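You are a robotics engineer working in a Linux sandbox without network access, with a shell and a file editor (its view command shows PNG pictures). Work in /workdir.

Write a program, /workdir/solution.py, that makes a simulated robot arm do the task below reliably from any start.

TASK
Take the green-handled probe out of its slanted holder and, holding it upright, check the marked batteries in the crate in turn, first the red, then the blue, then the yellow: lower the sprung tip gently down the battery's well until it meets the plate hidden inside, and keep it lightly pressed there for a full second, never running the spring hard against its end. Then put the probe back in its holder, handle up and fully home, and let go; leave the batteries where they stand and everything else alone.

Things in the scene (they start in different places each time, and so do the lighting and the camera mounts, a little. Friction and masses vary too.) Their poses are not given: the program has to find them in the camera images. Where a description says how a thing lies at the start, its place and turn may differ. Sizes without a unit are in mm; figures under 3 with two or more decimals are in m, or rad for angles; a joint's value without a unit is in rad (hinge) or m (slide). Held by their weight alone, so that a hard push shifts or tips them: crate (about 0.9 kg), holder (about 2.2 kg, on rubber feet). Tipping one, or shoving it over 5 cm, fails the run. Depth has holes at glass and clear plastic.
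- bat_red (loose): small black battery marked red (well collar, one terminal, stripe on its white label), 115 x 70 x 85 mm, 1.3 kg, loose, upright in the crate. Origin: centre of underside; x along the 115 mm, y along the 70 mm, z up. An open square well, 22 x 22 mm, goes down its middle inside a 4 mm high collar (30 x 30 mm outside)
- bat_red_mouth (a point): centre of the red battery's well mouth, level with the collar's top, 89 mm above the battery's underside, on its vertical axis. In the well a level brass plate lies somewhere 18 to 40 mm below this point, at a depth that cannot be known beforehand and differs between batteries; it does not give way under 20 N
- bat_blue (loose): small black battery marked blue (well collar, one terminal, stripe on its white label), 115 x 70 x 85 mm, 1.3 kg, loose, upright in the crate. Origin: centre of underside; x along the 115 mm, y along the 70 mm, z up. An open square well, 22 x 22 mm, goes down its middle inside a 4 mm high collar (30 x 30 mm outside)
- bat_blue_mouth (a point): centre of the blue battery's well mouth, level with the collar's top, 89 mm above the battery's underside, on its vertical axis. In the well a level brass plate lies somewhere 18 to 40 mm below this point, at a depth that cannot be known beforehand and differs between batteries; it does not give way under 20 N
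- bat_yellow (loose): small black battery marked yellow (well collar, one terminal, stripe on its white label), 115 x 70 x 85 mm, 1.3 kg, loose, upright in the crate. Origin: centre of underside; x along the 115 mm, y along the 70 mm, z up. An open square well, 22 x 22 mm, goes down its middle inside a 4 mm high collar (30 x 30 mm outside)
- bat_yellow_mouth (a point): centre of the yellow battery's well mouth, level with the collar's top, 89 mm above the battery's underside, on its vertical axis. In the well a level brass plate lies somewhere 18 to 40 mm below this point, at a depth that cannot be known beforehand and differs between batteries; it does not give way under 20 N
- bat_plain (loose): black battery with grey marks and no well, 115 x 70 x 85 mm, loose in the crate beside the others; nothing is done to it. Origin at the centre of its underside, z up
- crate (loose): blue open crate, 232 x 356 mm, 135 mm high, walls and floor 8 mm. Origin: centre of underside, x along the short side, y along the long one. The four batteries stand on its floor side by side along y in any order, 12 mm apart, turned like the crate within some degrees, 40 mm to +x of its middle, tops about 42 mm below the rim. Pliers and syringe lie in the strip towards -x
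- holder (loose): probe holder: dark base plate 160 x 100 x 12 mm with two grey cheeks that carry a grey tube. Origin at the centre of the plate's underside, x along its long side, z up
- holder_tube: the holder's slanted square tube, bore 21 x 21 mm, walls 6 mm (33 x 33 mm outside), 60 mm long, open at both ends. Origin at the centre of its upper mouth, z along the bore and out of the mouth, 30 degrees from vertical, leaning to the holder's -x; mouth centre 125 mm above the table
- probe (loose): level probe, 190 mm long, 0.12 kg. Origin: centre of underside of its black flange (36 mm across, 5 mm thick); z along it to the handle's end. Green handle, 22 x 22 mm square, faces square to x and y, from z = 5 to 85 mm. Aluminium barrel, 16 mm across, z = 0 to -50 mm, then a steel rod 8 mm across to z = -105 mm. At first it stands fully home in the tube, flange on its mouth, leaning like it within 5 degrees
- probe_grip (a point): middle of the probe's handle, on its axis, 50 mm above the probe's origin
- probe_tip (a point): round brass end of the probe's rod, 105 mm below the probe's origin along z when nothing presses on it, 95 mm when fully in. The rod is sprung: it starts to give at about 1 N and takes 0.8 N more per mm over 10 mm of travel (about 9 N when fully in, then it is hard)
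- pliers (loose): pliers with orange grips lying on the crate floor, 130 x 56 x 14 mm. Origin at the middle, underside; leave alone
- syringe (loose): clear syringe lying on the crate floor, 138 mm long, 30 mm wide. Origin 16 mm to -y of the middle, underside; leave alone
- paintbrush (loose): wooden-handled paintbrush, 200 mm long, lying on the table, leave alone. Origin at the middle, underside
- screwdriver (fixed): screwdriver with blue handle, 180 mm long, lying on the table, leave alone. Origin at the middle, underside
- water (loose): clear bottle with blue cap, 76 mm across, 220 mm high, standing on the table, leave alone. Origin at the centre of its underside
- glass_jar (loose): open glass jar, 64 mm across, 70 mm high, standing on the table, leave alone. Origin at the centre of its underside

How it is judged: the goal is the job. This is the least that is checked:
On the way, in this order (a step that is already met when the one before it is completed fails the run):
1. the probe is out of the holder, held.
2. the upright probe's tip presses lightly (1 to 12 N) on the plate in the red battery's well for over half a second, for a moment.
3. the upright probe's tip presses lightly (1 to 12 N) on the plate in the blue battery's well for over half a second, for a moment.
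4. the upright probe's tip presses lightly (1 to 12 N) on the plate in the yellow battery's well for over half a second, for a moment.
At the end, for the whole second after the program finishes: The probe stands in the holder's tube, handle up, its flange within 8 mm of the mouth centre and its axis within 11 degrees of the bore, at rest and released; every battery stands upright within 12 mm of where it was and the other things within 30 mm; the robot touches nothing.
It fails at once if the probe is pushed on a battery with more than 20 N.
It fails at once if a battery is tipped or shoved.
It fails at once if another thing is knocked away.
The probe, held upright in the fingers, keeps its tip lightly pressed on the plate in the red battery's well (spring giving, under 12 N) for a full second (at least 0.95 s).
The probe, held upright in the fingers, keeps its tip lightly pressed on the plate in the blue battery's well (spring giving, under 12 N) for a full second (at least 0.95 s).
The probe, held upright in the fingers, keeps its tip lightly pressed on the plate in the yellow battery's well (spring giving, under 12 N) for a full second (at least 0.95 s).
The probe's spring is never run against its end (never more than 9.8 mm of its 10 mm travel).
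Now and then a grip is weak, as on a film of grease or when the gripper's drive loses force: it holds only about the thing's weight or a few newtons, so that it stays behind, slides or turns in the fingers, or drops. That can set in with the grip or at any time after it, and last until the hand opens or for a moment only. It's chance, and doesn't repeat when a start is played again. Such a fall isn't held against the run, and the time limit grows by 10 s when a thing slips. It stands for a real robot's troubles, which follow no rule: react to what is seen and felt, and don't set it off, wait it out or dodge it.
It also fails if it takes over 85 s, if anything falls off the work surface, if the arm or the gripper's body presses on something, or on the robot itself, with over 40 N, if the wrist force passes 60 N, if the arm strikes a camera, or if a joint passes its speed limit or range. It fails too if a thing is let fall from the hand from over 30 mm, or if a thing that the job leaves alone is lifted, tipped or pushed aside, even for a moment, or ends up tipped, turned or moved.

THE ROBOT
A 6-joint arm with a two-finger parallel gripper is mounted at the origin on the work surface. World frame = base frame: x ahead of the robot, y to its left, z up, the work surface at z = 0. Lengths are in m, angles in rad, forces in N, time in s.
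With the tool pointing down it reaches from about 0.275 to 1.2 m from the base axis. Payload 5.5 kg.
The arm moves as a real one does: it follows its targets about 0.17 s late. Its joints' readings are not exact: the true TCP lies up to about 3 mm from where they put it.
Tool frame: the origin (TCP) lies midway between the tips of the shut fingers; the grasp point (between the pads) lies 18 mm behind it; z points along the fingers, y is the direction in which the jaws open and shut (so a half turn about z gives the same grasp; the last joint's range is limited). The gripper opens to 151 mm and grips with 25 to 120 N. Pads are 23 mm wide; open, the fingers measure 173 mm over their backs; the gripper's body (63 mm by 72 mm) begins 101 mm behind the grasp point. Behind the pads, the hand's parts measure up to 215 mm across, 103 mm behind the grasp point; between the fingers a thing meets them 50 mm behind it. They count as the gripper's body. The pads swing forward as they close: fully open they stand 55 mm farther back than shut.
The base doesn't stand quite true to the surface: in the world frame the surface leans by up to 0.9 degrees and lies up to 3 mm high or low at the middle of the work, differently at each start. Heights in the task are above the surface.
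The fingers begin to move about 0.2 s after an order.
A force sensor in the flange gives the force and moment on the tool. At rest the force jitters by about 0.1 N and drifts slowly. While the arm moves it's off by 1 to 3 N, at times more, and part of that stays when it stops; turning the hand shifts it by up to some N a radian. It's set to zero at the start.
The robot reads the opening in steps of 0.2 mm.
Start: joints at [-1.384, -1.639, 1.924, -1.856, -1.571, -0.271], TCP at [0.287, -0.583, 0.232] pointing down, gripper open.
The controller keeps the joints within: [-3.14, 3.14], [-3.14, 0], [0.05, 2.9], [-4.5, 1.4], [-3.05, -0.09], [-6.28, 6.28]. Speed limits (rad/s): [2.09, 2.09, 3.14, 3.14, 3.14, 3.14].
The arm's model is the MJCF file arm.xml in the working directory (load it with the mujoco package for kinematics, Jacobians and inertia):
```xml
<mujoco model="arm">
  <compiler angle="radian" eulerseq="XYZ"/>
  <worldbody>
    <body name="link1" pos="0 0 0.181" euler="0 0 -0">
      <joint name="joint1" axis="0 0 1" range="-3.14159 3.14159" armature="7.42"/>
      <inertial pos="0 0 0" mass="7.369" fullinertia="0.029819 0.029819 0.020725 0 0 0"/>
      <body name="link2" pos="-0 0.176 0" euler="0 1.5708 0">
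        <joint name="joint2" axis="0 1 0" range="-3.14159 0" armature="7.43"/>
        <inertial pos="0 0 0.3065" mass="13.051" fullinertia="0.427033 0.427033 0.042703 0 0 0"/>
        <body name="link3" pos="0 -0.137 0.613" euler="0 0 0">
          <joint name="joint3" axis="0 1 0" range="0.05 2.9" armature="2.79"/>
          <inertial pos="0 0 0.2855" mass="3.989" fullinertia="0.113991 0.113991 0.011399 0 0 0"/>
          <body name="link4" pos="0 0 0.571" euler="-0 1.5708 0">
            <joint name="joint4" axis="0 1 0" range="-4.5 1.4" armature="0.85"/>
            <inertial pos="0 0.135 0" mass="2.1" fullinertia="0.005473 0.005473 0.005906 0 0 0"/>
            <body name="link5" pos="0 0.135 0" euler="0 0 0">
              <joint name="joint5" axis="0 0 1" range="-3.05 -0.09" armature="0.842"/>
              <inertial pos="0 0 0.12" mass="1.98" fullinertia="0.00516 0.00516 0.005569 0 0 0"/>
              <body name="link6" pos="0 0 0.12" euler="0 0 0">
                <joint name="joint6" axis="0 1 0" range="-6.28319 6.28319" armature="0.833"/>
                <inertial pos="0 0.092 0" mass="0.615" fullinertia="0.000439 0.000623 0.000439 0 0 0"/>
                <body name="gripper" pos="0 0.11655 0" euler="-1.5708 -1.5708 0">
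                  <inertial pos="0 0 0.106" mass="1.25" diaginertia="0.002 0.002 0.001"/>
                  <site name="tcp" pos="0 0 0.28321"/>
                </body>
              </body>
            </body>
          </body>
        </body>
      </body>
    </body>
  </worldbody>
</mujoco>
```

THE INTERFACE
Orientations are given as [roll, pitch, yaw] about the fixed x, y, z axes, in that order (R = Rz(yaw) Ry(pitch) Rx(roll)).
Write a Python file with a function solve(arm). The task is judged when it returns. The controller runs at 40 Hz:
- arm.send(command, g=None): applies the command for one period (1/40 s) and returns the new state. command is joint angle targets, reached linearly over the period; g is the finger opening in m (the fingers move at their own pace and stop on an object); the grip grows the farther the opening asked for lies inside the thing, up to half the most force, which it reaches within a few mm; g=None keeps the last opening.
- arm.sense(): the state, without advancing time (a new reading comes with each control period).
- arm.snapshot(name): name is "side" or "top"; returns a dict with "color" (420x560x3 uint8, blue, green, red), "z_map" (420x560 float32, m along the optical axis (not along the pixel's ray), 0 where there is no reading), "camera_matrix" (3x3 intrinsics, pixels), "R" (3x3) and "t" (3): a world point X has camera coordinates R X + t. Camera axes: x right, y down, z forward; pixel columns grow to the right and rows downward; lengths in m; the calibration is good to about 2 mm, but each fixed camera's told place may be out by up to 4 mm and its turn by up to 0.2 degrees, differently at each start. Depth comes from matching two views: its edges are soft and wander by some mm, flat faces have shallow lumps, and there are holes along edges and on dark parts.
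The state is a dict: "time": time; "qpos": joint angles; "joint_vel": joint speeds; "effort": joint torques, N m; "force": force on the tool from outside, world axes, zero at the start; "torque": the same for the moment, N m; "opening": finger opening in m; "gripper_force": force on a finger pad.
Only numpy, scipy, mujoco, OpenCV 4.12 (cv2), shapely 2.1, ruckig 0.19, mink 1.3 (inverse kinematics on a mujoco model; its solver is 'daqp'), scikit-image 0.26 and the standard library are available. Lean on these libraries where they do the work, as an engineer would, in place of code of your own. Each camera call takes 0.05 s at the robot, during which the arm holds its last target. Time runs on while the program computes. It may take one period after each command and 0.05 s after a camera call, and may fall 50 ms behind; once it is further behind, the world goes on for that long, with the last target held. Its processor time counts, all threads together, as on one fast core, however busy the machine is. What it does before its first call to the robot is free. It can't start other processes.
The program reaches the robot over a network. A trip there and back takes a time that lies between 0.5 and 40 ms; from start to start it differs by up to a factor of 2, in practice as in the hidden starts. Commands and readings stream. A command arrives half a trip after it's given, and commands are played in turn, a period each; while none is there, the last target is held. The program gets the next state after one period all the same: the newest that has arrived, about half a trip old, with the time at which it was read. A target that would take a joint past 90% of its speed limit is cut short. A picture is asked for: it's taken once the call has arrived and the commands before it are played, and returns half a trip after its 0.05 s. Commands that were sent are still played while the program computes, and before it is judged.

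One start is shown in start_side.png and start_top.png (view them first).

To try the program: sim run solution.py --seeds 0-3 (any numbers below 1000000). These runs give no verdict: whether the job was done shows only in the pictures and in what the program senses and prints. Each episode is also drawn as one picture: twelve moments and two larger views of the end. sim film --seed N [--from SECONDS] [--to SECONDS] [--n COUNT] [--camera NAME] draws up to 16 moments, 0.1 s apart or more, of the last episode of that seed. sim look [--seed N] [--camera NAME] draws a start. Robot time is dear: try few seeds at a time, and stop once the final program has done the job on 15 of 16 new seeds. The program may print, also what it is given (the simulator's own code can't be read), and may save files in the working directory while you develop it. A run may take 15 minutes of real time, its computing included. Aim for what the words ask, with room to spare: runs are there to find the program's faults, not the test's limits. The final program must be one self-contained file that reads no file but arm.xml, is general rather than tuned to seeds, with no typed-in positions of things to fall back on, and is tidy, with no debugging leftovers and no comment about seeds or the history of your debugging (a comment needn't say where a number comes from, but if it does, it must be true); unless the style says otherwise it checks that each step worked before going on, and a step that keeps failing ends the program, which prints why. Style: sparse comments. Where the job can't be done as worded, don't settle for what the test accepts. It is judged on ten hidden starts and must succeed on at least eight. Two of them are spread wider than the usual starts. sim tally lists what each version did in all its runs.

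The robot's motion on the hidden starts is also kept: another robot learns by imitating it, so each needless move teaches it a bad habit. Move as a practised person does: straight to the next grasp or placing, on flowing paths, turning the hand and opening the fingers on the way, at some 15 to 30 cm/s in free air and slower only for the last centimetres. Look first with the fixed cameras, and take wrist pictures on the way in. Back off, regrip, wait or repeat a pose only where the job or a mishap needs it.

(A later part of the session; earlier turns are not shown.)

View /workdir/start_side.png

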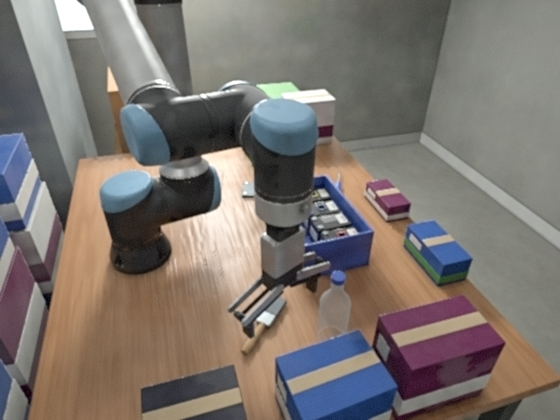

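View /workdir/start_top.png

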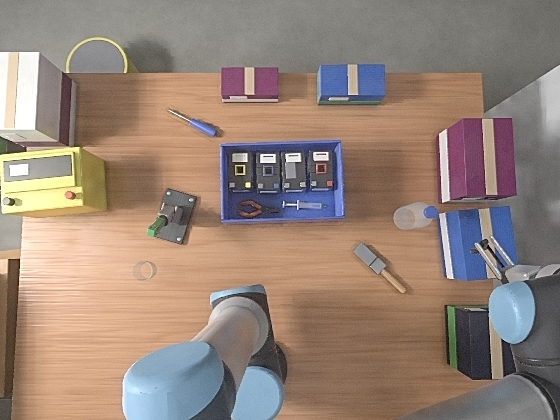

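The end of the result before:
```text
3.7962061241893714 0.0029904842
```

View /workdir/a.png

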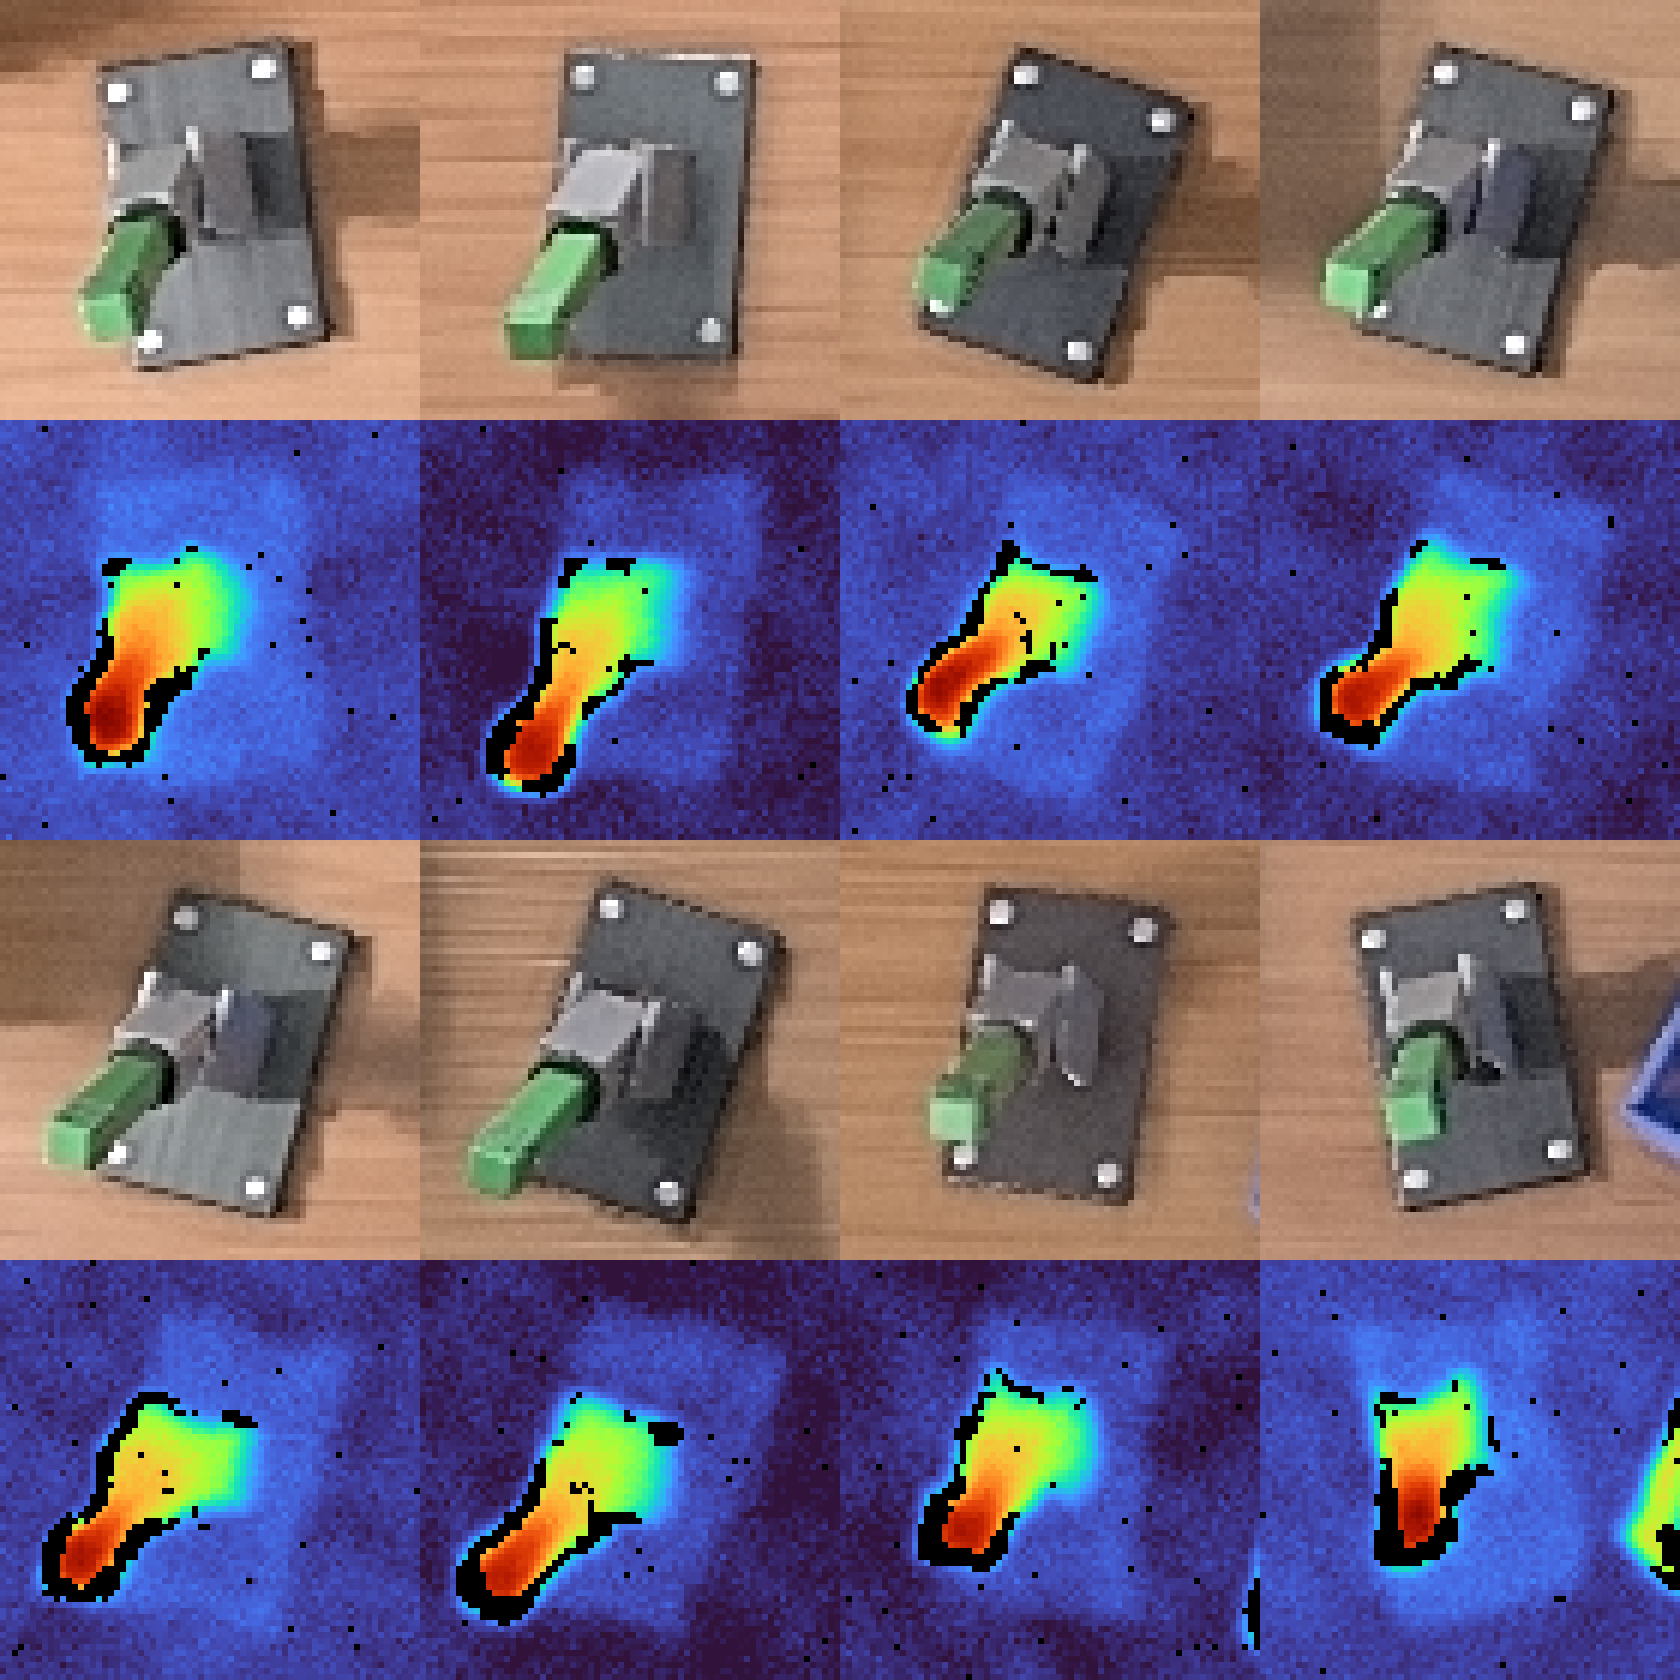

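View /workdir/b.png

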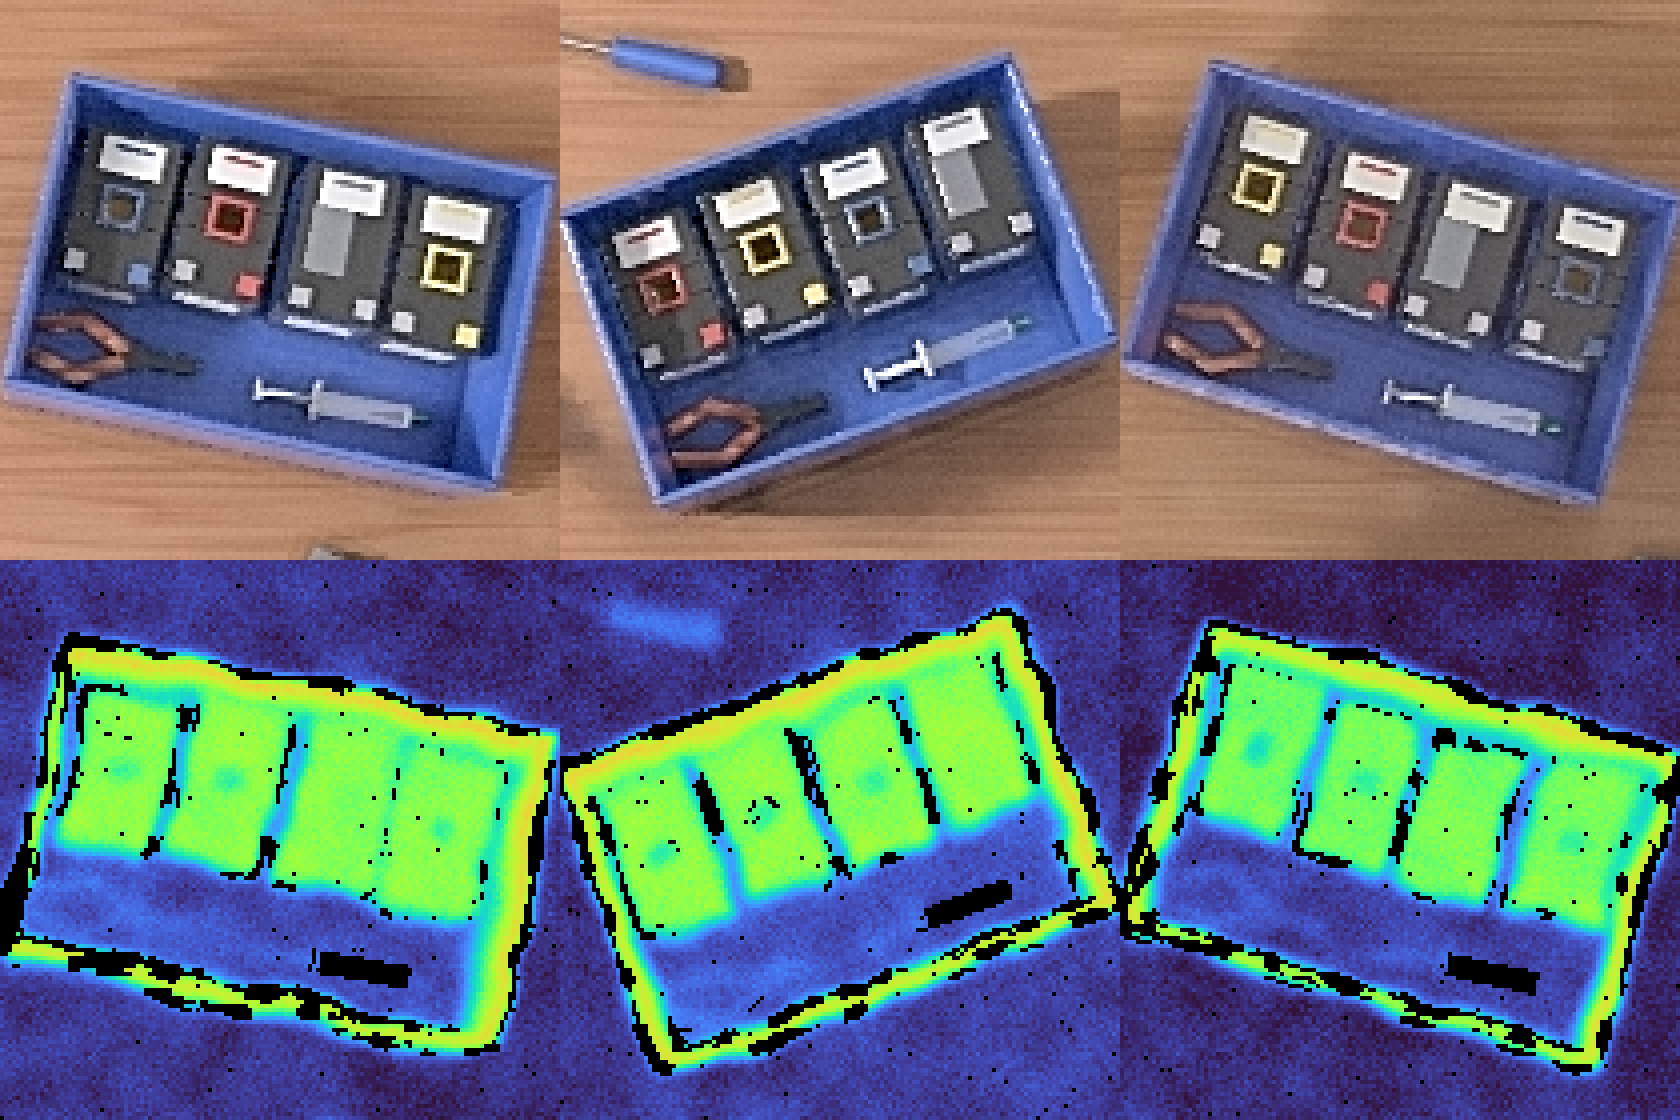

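```bash
cd /workdir; cat > v2.py <<'E'
import pickle,cv2,numpy as np
np.set_printoptions(precision=2,suppress=True,linewidth=150)
D=[pickle.load(open(f'data/s{i}.pkl','rb')) for i in range(8)]
def cloud(a):
    K=a['camera_matrix'];z=a['z_map'];v,u=np.mgrid[:420,:560]
    P=np.stack([(u-K[0,2])/K[0,0]*z,(v-K[1,2])/K[1,1]*z,z],-1)
    return (P-a['t'])@a['R']
for d in D:
  o=[]
  for c in('top','side'):
   for a in d[c][:2]:
    P=cloud(a)[a['z_map']>0]; P=P[(abs(P[:,2])<.025)&(P[:,0]>.1)&(P[:,0]<.9)&(abs(P[:,1])<.55)]
    A=np.c_[P[:,0]-.55,P[:,1],np.ones(len(P))];k=np.ones(len(P),bool)
    for _ in range(5):
        w=np.linalg.lstsq(A[k],P[k,2],rcond=None)[0];r=P[:,2]-A@w;k=abs(r)<2.5*r[k].std()
    o+=[np.r_[np.degrees(w[:2]),w[2]*1e3,r[k].std()*1e3]]
  print(*o)
H=[(152,224),(162,248),(195,188),(178,185),(158,213),(162,233),(190,182),(198,192)]
t=[]
for d,c in zip(D,H):
    im=np.mean([a['color'] for a in d['top']],0)[c[1]-35:c[1]+35,c[0]-35:c[0]+35].astype(np.float32)
    b,g,r=cv2.split(im)
    f=lambda x:cv2.resize(np.clip(x,0,255).astype(np.uint8),None,fx=6,fy=6,interpolation=cv2.INTER_NEAREST)
    t.append(np.vstack([f(128+2*(g-r)),f(128+2*(g-(r+b)/2))]))
cv2.imwrite('a.png',np.vstack([np.hstack(t[:4]),np.hstack(t[4:])]))
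E
python v2.py
```

View /workdir/a.png

```text
[-0.08  0.53  4.25  3.36] [-0.09  0.53  4.21  3.26] [-0.15  0.5  -0.25  3.15] [-0.19  0.48 -0.23  2.96]
[-0.77  0.19 -6.78  3.39] [-0.78  0.17 -6.74  3.39] [-0.79 -0.09 -2.79  3.36] [-0.85 -0.15 -3.34  3.11]
[0.32 0.59 2.24 3.42] [0.32 0.59 2.21 3.35] [ 0.44  0.6  -1.83  3.31] [ 0.49  0.64 -1.64  3.43]
[0.81 0.14 0.1  3.41] [0.83 0.12 0.23 3.33] [ 0.89  0.09 -5.47  2.98] [ 0.86  0.13 -5.27  3.1 ]
[-0.56 -0.18  3.53  3.45] [-0.58 -0.16  3.53  3.47] [-0.57 -0.17 -0.21  3.21] [-0.66 -0.04 -0.06  3.24]
[-0.02  0.77 -8.68  3.41] [-0.04  0.78 -8.58  3.33] [0.01 0.81 6.42 3.04] [0.06 0.88 6.74 3.13]
[-0.6  -0.07 -2.21  3.37] [-0.58 -0.07 -2.15  3.41] [-0.51  0.02  3.53  3.07] [-0.45  0.05  3.87  3.07]
[0.53 0.64 4.51 3.3 ] [0.5  0.64 4.49 3.38] [0.41 0.56 1.6  3.14] [0.35 0.55 1.37 3.06]
```

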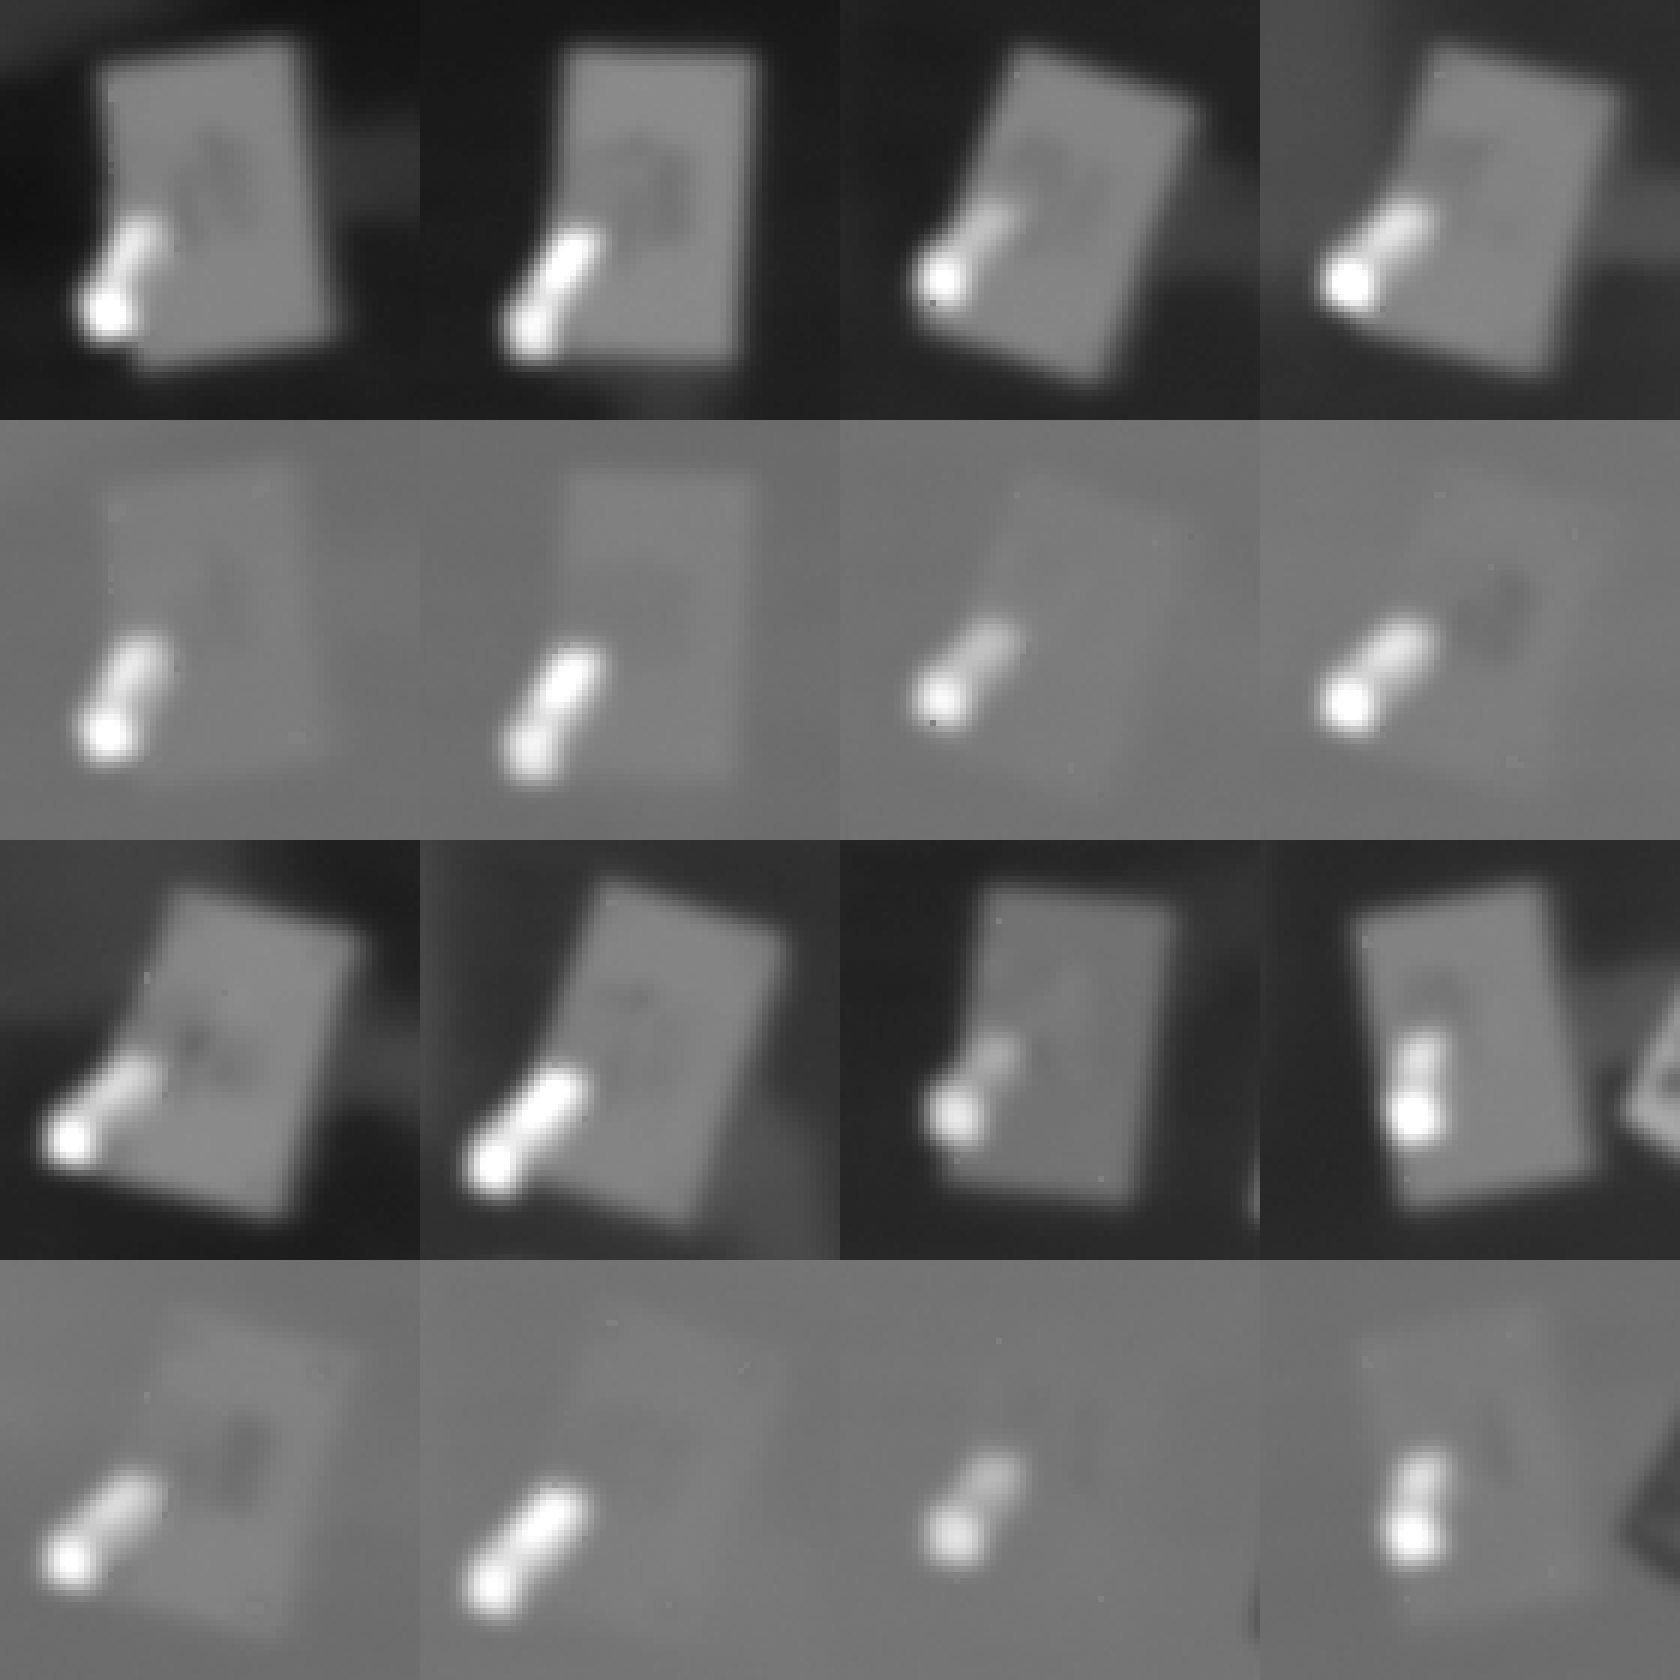

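```bash
cd /workdir; cat > per.py <<'E'
import cv2, numpy as np
from scipy.optimize import least_squares, linear_sum_assignment
from scipy.spatial.transform import Rotation as Rot
from scipy.special import ndtr
X,Y,Z=np.eye(3)
class Failure(Exception): pass
def rot(axis, angle): return Rot.from_rotvec(np.asarray(axis)*angle).as_matrix()
def unit(v): return v/np.linalg.norm(v)

class View:
    def __init__(self, shots):
        s = shots[0]
        self.K, self.R, self.t = s["camera_matrix"], s["R"], s["t"]
        self.eye = -self.R.T @ self.t
        self.color = np.mean([s["color"] for s in shots], 0, dtype=np.float32)
        depth = np.array([s["z_map"] for s in shots])
        self.depth = depth.sum(0) / np.maximum((depth > 0).sum(0), 1)
        v, u = np.indices(self.depth.shape)
        self.points = self.eye + self.rays(np.dstack([u, v])) * self.depth[..., None]
        self.points[self.depth == 0] = np.nan
        b, g, r = cv2.split(self.color)
        self.green = g - (r + b) / 2
    def rays(self, uv):
        M = self.R.T @ np.linalg.inv(self.K)
        return uv @ M[:, :2].T + M[:, 2]
    def project(self, p):
        c = (p @ self.R.T + self.t) @ self.K.T
        return c[..., :2] / c[..., 2:]
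    def rectify(self, image, origin, R, half, step=0.001):
        nx, ny = (np.array(half) / step).round().astype(int)
        corner = origin - step * (nx * R[:, 0] + ny * R[:, 1])
        H = self.K @ np.c_[self.R @ R[:, :2] * step, self.R @ corner + self.t]
        return cv2.warpPerspective(image, H, (2 * nx + 1, 2 * ny + 1), flags=cv2.INTER_CUBIC | cv2.WARP_INVERSE_MAP)

class Table:
    def __init__(self, view):
        p = view.points[::3, ::3].reshape(-1, 3)
        p = p[(abs(p[:, 2]) < 0.025) & (abs(p[:, 0] - 0.5) < 0.4) & (abs(p[:, 1]) < 0.55)]
        A = np.c_[p[:, 0] - 0.55, p[:, 1], np.ones(len(p))]
        keep = np.ones(len(p), bool)
        for _ in range(5):
            w = np.linalg.lstsq(A[keep], p[keep, 2], rcond=None)[0]
            error = p[:, 2] - A @ w
            keep = abs(error) < 2.5 * error[keep].std()
        self.up = unit(np.array([-w[0], -w[1], 1]))
        self.origin = np.array([0.55, 0, 0.15 * w[2]])
        self.bias = 0.85 * w[2]
        self.R = Rot.align_vectors([self.up], [Z])[0].as_matrix()
    def height(self, p): return (p - self.origin) @ self.up
    def heights(self, view): return self.height(view.points) - self.bias
    def locate(self, view, uv, height):
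        d = view.rays(np.asarray(uv, float))
        return view.eye + d * ((height - self.height(view.eye)) / (d @ self.up))[..., None]
    def frame(self, yaw): return self.R @ rot(Z, yaw)

def blobs(mask, min_area):
    n, labels, stats, _ = cv2.connectedComponentsWithStats(mask.astype(np.uint8))
    return [labels == i for i in range(1, n) if stats[i, cv2.CC_STAT_AREA] >= min_area]
def pixels(mask): return np.argwhere(mask)[:, ::-1].astype(float)
def rectangle(points):
    centre, (a, b), angle = cv2.minAreaRect((points[:, :2] * 1000).astype(np.float32))
    return np.array(centre) / 1000, min(a, b) / 1000, max(a, b) / 1000, np.radians(angle + (90 if a < b else 0))

def find_wells(view, table):
    b, g, r = cv2.split(view.color)
    h = table.heights(view)
    blue = cv2.morphologyEx(((b > 1.25 * r + 5) & (b > 1.2 * g)).astype(np.uint8), cv2.MORPH_CLOSE, np.ones((3, 3)))
    best = None
    for m in blobs(blue, 1000):
        c, short, long, yaw = rectangle(table.locate(view, pixels(m), 0.135))
        misfit = abs(short - 0.232) + abs(long - 0.356)
        if best is None or misfit < best[0]: best = misfit, c, yaw
    print('crate',best)
    _, c, yaw = best
    c = np.r_[c, 0]; c += table.up * (0.097 - table.height(c))
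    R = table.frame(yaw + np.pi / 2)
    tops = view.rectify((abs(h - 0.093) < 0.02).astype(np.float32), c, R, (0.09, 0.15))
    if tops[:, :90].sum() > tops[:, 90:].sum(): R = R @ rot(Z, np.pi)
    d = np.abs(np.indices((41, 41)) - 20).max(0)
    ring = cv2.GaussianBlur(((d >= 11) * 0.5 + (d >= 12) * 0.5 - (d >= 15) * 0.5 - (d >= 16) * 0.5).astype(np.float32), (0, 0), 1.5)
    found, scores, ims = [], [], []
    for y in (-0.123, -0.041, 0.041, 0.123):
        p = c + R @ [0.04, y, 0]
        im = view.rectify(view.color, p, R, (0.036, 0.036))
        match = cv2.matchTemplate(im @ np.float32([0.114, 0.587, 0.299]), ring, cv2.TM_CCOEFF_NORMED)
        _, quality, _, (i, j) = cv2.minMaxLoc(match)
        patch = im[j:j + 41, i:i + 41]
        cb, cg, cr = np.tensordot(ring, patch, 2) / ring.sum()
        near = np.clip(match - 0.85 * quality, 0, None)
        off = (near * np.indices(near.shape)).sum((1, 2))[::-1] / near.sum() - 16
        found.append(p + R[:, :2] @ off / 1000)
        scores.append(np.array([cr - cg, cb - cr, cg - cb]) * quality)
        print('  ',off,round(quality,2),np.array([cr - cg, cb - cr, cg - cb]))
        im=cv2.resize(im,None,fx=2,fy=2); cv2.drawMarker(im,tuple(int(2*(36+o)+.5) for o in off),(0,255,0),markerSize=44); ims.append(im)
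    _, slots = linear_sum_assignment(np.array(scores).T, maximize=True)
    return [found[i] for i in slots], np.vstack([ims[i] for i in slots])

def soft_quad(quad, uv, blur):
    cover = 1.0
    for a, b, c in ((0, 1, 3), (1, 2, 0)):
        e = quad[b] - quad[a]
        n = unit(np.array([-e[1], e[0]]))
        cover = cover * abs(ndtr((uv - quad[a]) @ n / blur) - ndtr((uv - quad[c]) @ n / blur))
    return cover
SQ=np.array([[-1,-1],[1,-1],[1,1],[-1,1]])
def box_faces(view, centre, R, half):
    faces=[]
    for k in range(3):
        i, j = (k + 1) % 3, (k + 2) % 3
        side = np.sign((view.eye - centre) @ R[:, k])
        faces.append(view.project(centre + side * half[k] * R[:, k] + (SQ * [half[i], half[j]]) @ R[:, [i, j]].T))
    return faces
def explain(layers, values):
    A = np.stack(layers, -1)
    w=np.linalg.solve(A.T@A+1e-3*np.eye(len(layers)),A.T@values)
    return A @ w - values

def find_holder(view, table):
    b, g, r = cv2.split(view.color)
    h = table.heights(view)
    cands=[]
    for m in blobs((view.green > 0.1 * g + 4) & (g > r) & (g > b + 5), 30):
        hh=h[m & np.isfinite(h)]
        if m.sum()<500 and len(hh)>10 and abs(np.median(hh)-0.17)<0.045: cands.append(m)
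    print(len(cands),[m.sum() for m in cands])
    m=cands[0]
    grip = table.locate(view, pixels(m).mean(0), 0.168)
    foot = grip - 0.156*table.up
    uv0=view.project(foot)
    grey = (r - b < 0.2 * (r + b) / 2 + 0) & (abs(b-r)<0.35*b) & (h<0.03)
    flat = view.rectify(grey.astype(np.float32), foot, table.R, (0.16,0.16), 0.002)>0.5
    pm=max(blobs(cv2.morphologyEx(flat.astype(np.uint8),cv2.MORPH_OPEN,np.ones((5,5))),300),key=np.sum)
    c,short,long,yaw=rectangle((pixels(pm)-80)*0.002)
    if c@[np.cos(yaw),np.sin(yaw)]<0: yaw+=np.pi
    centre=foot+table.R[:,:2]@c
    print('plate',c,short,long,np.degrees(yaw))
    u0,v0=view.project(centre).round().astype(int)
    uv=np.indices((81,81)).reshape(2,-1).T+[u0-40,v0-40]
    loc=(table.locate(view,uv,0.012)-centre)@table.frame(yaw)
    edge=np.maximum(abs(loc[:,0])-.08,abs(loc[:,1])-.05)
    low=cv2.erode((h<0.03).astype(np.uint8)|0,np.ones((1,1)))
    tall=cv2.dilate((h>0.035).astype(np.uint8),np.ones((7,7)))
    uv=uv[(abs(edge)<0.015)&(tall[uv[:,1],uv[:,0]]==0)]
    val=(r-b)[uv[:,1],uv[:,0]]
    def res(x):
        q=view.project(centre+table.R[:,:2]@x[:2]/1000+(SQ*[.08,.05])@table.frame(yaw+x[2]/100)[:,:2].T)
        return explain([soft_quad(q,uv,1.3),np.ones(len(uv))],val)
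    s=least_squares(res,np.zeros(3),loss='soft_l1',f_scale=5,diff_step=None,max_nfev=15)
    centre=centre+table.R[:,:2]@s.x[:2]/1000; Rh=table.frame(yaw+s.x[2]/100)
    print(' refine',s.x)
    Rt=Rh@rot(Y,-np.pi/6)
    mouth=grip-0.05*Rt[:,2]
    uv=pixels(cv2.dilate(m.astype(np.uint8),np.ones((9,9)))).astype(int)
    val=view.green[uv[:,1],uv[:,0]]
    wood=(r-b)[uv[:,1],uv[:,0]]
    def pose(x): return mouth+Rt[:,:2]@x[:2]/1000, Rt@Rot.from_rotvec(np.radians(x[2:5])).as_matrix()
    def res(x):
        p,R=pose(x)
        L=[soft_quad(q,uv,x[5]) for q in box_faces(view,p+.045*R[:,2],R,(.011,.011,.04))]
        return np.r_[explain(L+[np.ones(len(uv)),np.clip(wood,0,None)],val),x[2:5]*[.3,.3,.3]]
    s=least_squares(res,np.r_[np.zeros(5),1.3],max_nfev=20)
    p,R=pose(s.x)
    print(' handle',s.x,np.std(s.fun),'flange in holder',(p-centre)@Rh*1000+[0,0,12], 'top',(p+.085*R[:,2]-centre)@Rh*1000+[0,0,12],p)
    im=cv2.resize(view.color[v0-35:v0+35,u0-35:u0+35],None,fx=6,fy=6,interpolation=cv2.INTER_CUBIC)
    for q in box_faces(view,p+.045*R[:,2],R,(.011,.011,.04))+[view.project(centre+(SQ*[.08,.05])@Rh[:,:2].T)]:
        cv2.polylines(im,[((q-[u0-35,v0-35]+.5)*6-.5).round().astype(np.int32)],True,(255,0,255))
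    return im
if __name__=='__main__':
    import pickle,time
    np.set_printoptions(precision=3,suppress=True,linewidth=170)
    A=[];B=[]
    for i in range(8):
        t0=time.time()
        d=pickle.load(open(f'data/s{i}.pkl','rb')); v=View(d['top'][:2]); t=Table(v)
        w,im=find_wells(v,t); A.append(im); B.append(find_holder(v,t)); print(time.time()-t0)
    cv2.imwrite('a.png',np.hstack(A)); cv2.imwrite('b.png',np.vstack([np.hstack(B[:4]),np.hstack(B[4:])]))
E
OMP_NUM_THREADS=1 python per.py
```

View /workdir/a.png

View /workdir/b.png

```text
crate (0.0034546661376952947, array([ 0.536, -0.221]), np.float64(1.3520257658862118))
   [0.986 4.334] 0.95 [  5.212 -42.331  37.118]
   [-5.387 10.482] 0.51 [-1.641  5.071 -3.429]
   [3.831 2.864] 0.91 [ 56.453 -59.545   3.092]
   [-4.407  0.114] 0.76 [ -4.992  20.819 -15.827]
1 [np.int64(222)]
plate [0.044 0.008] 0.09731660461425781 0.15616273498535158 8.746162414550781
 refine [ 0.11  -2.804  0.988]
 handle [ -3.757   3.072   0.507   1.365 -19.563   1.76 ] 2.7566817529574794 flange in holder [-22.243   5.078 122.82 ] top [-63.119   3.998 197.339] [0.417 0.321 0.127]
0.10427045822143555
crate (0.012226837158203135, array([ 0.633, -0.109]), np.float64(1.4096963861338234))
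   [-5.641  8.886] 0.5 [-1.98   6.179 -4.199]
   [1.451 2.6  ] 0.88 [ 57.356 -63.359   6.004]
   [-0.807  0.211] 0.78 [ -7.776  28.59  -20.814]
   [ 4.941 -0.744] 0.93 [  3.281 -33.517  30.236]
1 [np.int64(248)]
plate [ 0.044 -0.003] 0.09460626983642578 0.15828524780273437 357.5104446411133
 refine [-2.917  0.63  -2.366]
 handle [ -6.204   3.938   1.304   1.752 -16.905   1.919] 3.417709513243181 flange in holder [-21.219   3.555 121.597] top [-61.716   1.268 196.294] [0.347 0.305 0.124]
0.0834050178527832
crate (0.00609320068359373, array([ 0.626, -0.22 ]), np.float64(1.2971543942603827))
   [-9.213 13.813] 0.51 [ 0.29   3.336 -3.626]
   [2.482 3.841] 0.89 [ 42.609 -44.637   2.028]
   [7.913 4.119] 0.83 [ -4.498  21.195 -16.697]
   [2.089 2.248] 0.93 [ 10.485 -40.413  29.928]
1 [np.int64(182)]
plate [ 0.042 -0.016] 0.09656278228759765 0.15498228454589844 342.4744338989258
 refine [-0.531 -1.433  0.504]
 handle [ -2.379   0.765   0.364   1.752 -15.493   1.811] 1.7879616644258913 flange in holder [-21.833   5.127 123.509] top [-62.153   4.245 198.333] [0.523 0.201 0.126]
0.07755565643310547
crate (0.0013147888183593914, array([ 0.463, -0.047]), np.float64(1.4709747907101651))
   [ 4.551 -0.821] 0.9 [ 47.572 -49.578   2.006]
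   [1.551 0.991] 0.94 [  9.455 -42.133  32.678]
   [0.1   1.537] 0.8 [ -5.816  22.861 -17.045]
   [-11.555  12.819] 0.48 [ 0.065  4.889 -4.954]
1 [np.int64(235)]
plate [ 0.043 -0.014] 0.0974925765991211 0.15759808349609375 349.69515228271484
 refine [-0.768 -1.565 -4.847]
 handle [ -3.165   1.049   0.061   1.152 -10.968   1.555] 2.676125915768246 flange in holder [-22.387   6.383 123.116] top [-63.416   6.13  197.558] [0.506 0.281 0.123]
0.06375336647033691
crate (0.003203491210937437, array([ 0.552, -0.016]), np.float64(1.931276319178274))
   [-2.499 12.405] 0.55 [ 0.242  5.229 -5.472]
   [0.63  3.175] 0.83 [ -5.016  18.399 -13.384]
   [6.098 2.983] 0.96 [  7.945 -39.683  31.739]
   [3.995 3.003] 0.74 [ 39.413 -43.115   3.703]
1 [np.int64(223)]
plate [ 0.043 -0.01 ] 0.0968395004272461 0.15605250549316407 347.00537872314453
 refine [ 0.901 -1.888 -0.386]
 handle [ -5.268   4.034   1.327   2.593 -12.467   1.573] 2.4348385915286404 flange in holder [-24.869   5.646 122.065] top [-64.195   3.277 197.383] [0.446 0.337 0.123]
0.07134723663330078
crate (0.010819458007812505, array([ 0.615, -0.045]), np.float64(1.4714441728522916))
   [-0.118  3.921] 0.96 [  7.905 -42.308  34.404]
   [-4.237 14.249] 0.53 [-2.219  4.764 -2.545]
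   [4.106 1.267] 0.85 [ -8.331  29.384 -21.053]
   [ 6.395 -0.272] 0.81 [ 42.987 -45.895   2.907]
1 [np.int64(275)]
plate [ 0.04  -0.013] 0.09739814758300781 0.15558403015136718 341.56504821777344
 refine [-1.634 -2.528  1.952]
 handle [ -6.41    2.589  -0.295   1.531 -13.301   1.848] 3.1400150682401993 flange in holder [-22.122   5.684 121.494] top [-62.614   5.855 196.229] [0.377 0.298 0.124]
0.07657551765441895
crate (0.0037799224853515556, array([ 0.535, -0.115]), np.float64(1.2975300331321384))
   [ 0.153 -1.666] 0.82 [ -0.047  11.57  -11.523]
   [-14.894  12.723] 0.51 [-0.36   5.524 -5.164]
   [-5.299 -1.533] 0.87 [ 46.298 -47.746   1.448]
   [ 0.56  -1.767] 0.94 [ 11.002 -47.646  36.644]
1 [np.int64(159)]
plate [ 0.047 -0.008] 0.0914722671508789 0.15082089233398438 354.03550720214844
 refine [ 0.062 -1.3   -1.161]
 handle [  0.105  -1.554   0.089   1.013 -10.434   1.676] 1.6382384545993351 flange in holder [-22.42    2.402 124.751] top [-63.629   2.134 199.093] [0.548 0.21  0.124]
0.06678938865661621
crate (0.007400817871093784, array([ 0.5  , -0.095]), np.float64(1.1085983280250287))
   [3.273 1.902] 0.94 [ 52.267 -53.51    1.244]
   [-2.024  1.676] 0.9 [ -5.842  24.584 -18.742]
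   [5.653 3.168] 0.96 [  7.729 -43.074  35.345]
   [-8.519 10.192] 0.38 [-2.495  6.83  -4.335]
1 [np.int64(184)]
plate [0.044 0.008] 0.0997659912109375 0.15691044616699218 11.842073440551758
 refine [-0.047 -2.387  2.576]
 handle [ -1.346   0.877   0.476  -0.147 -13.834   1.777] 1.8775903139592511 flange in holder [-20.078   5.314 124.026] top [-62.837   4.641 197.485] [0.506 0.209 0.127]
0.07096743583679199
[ WARN:0@0.934] global loadsave.cpp:1063 imwrite_ Unsupported depth image for selected encoder is fallbacked to CV_8U.
```

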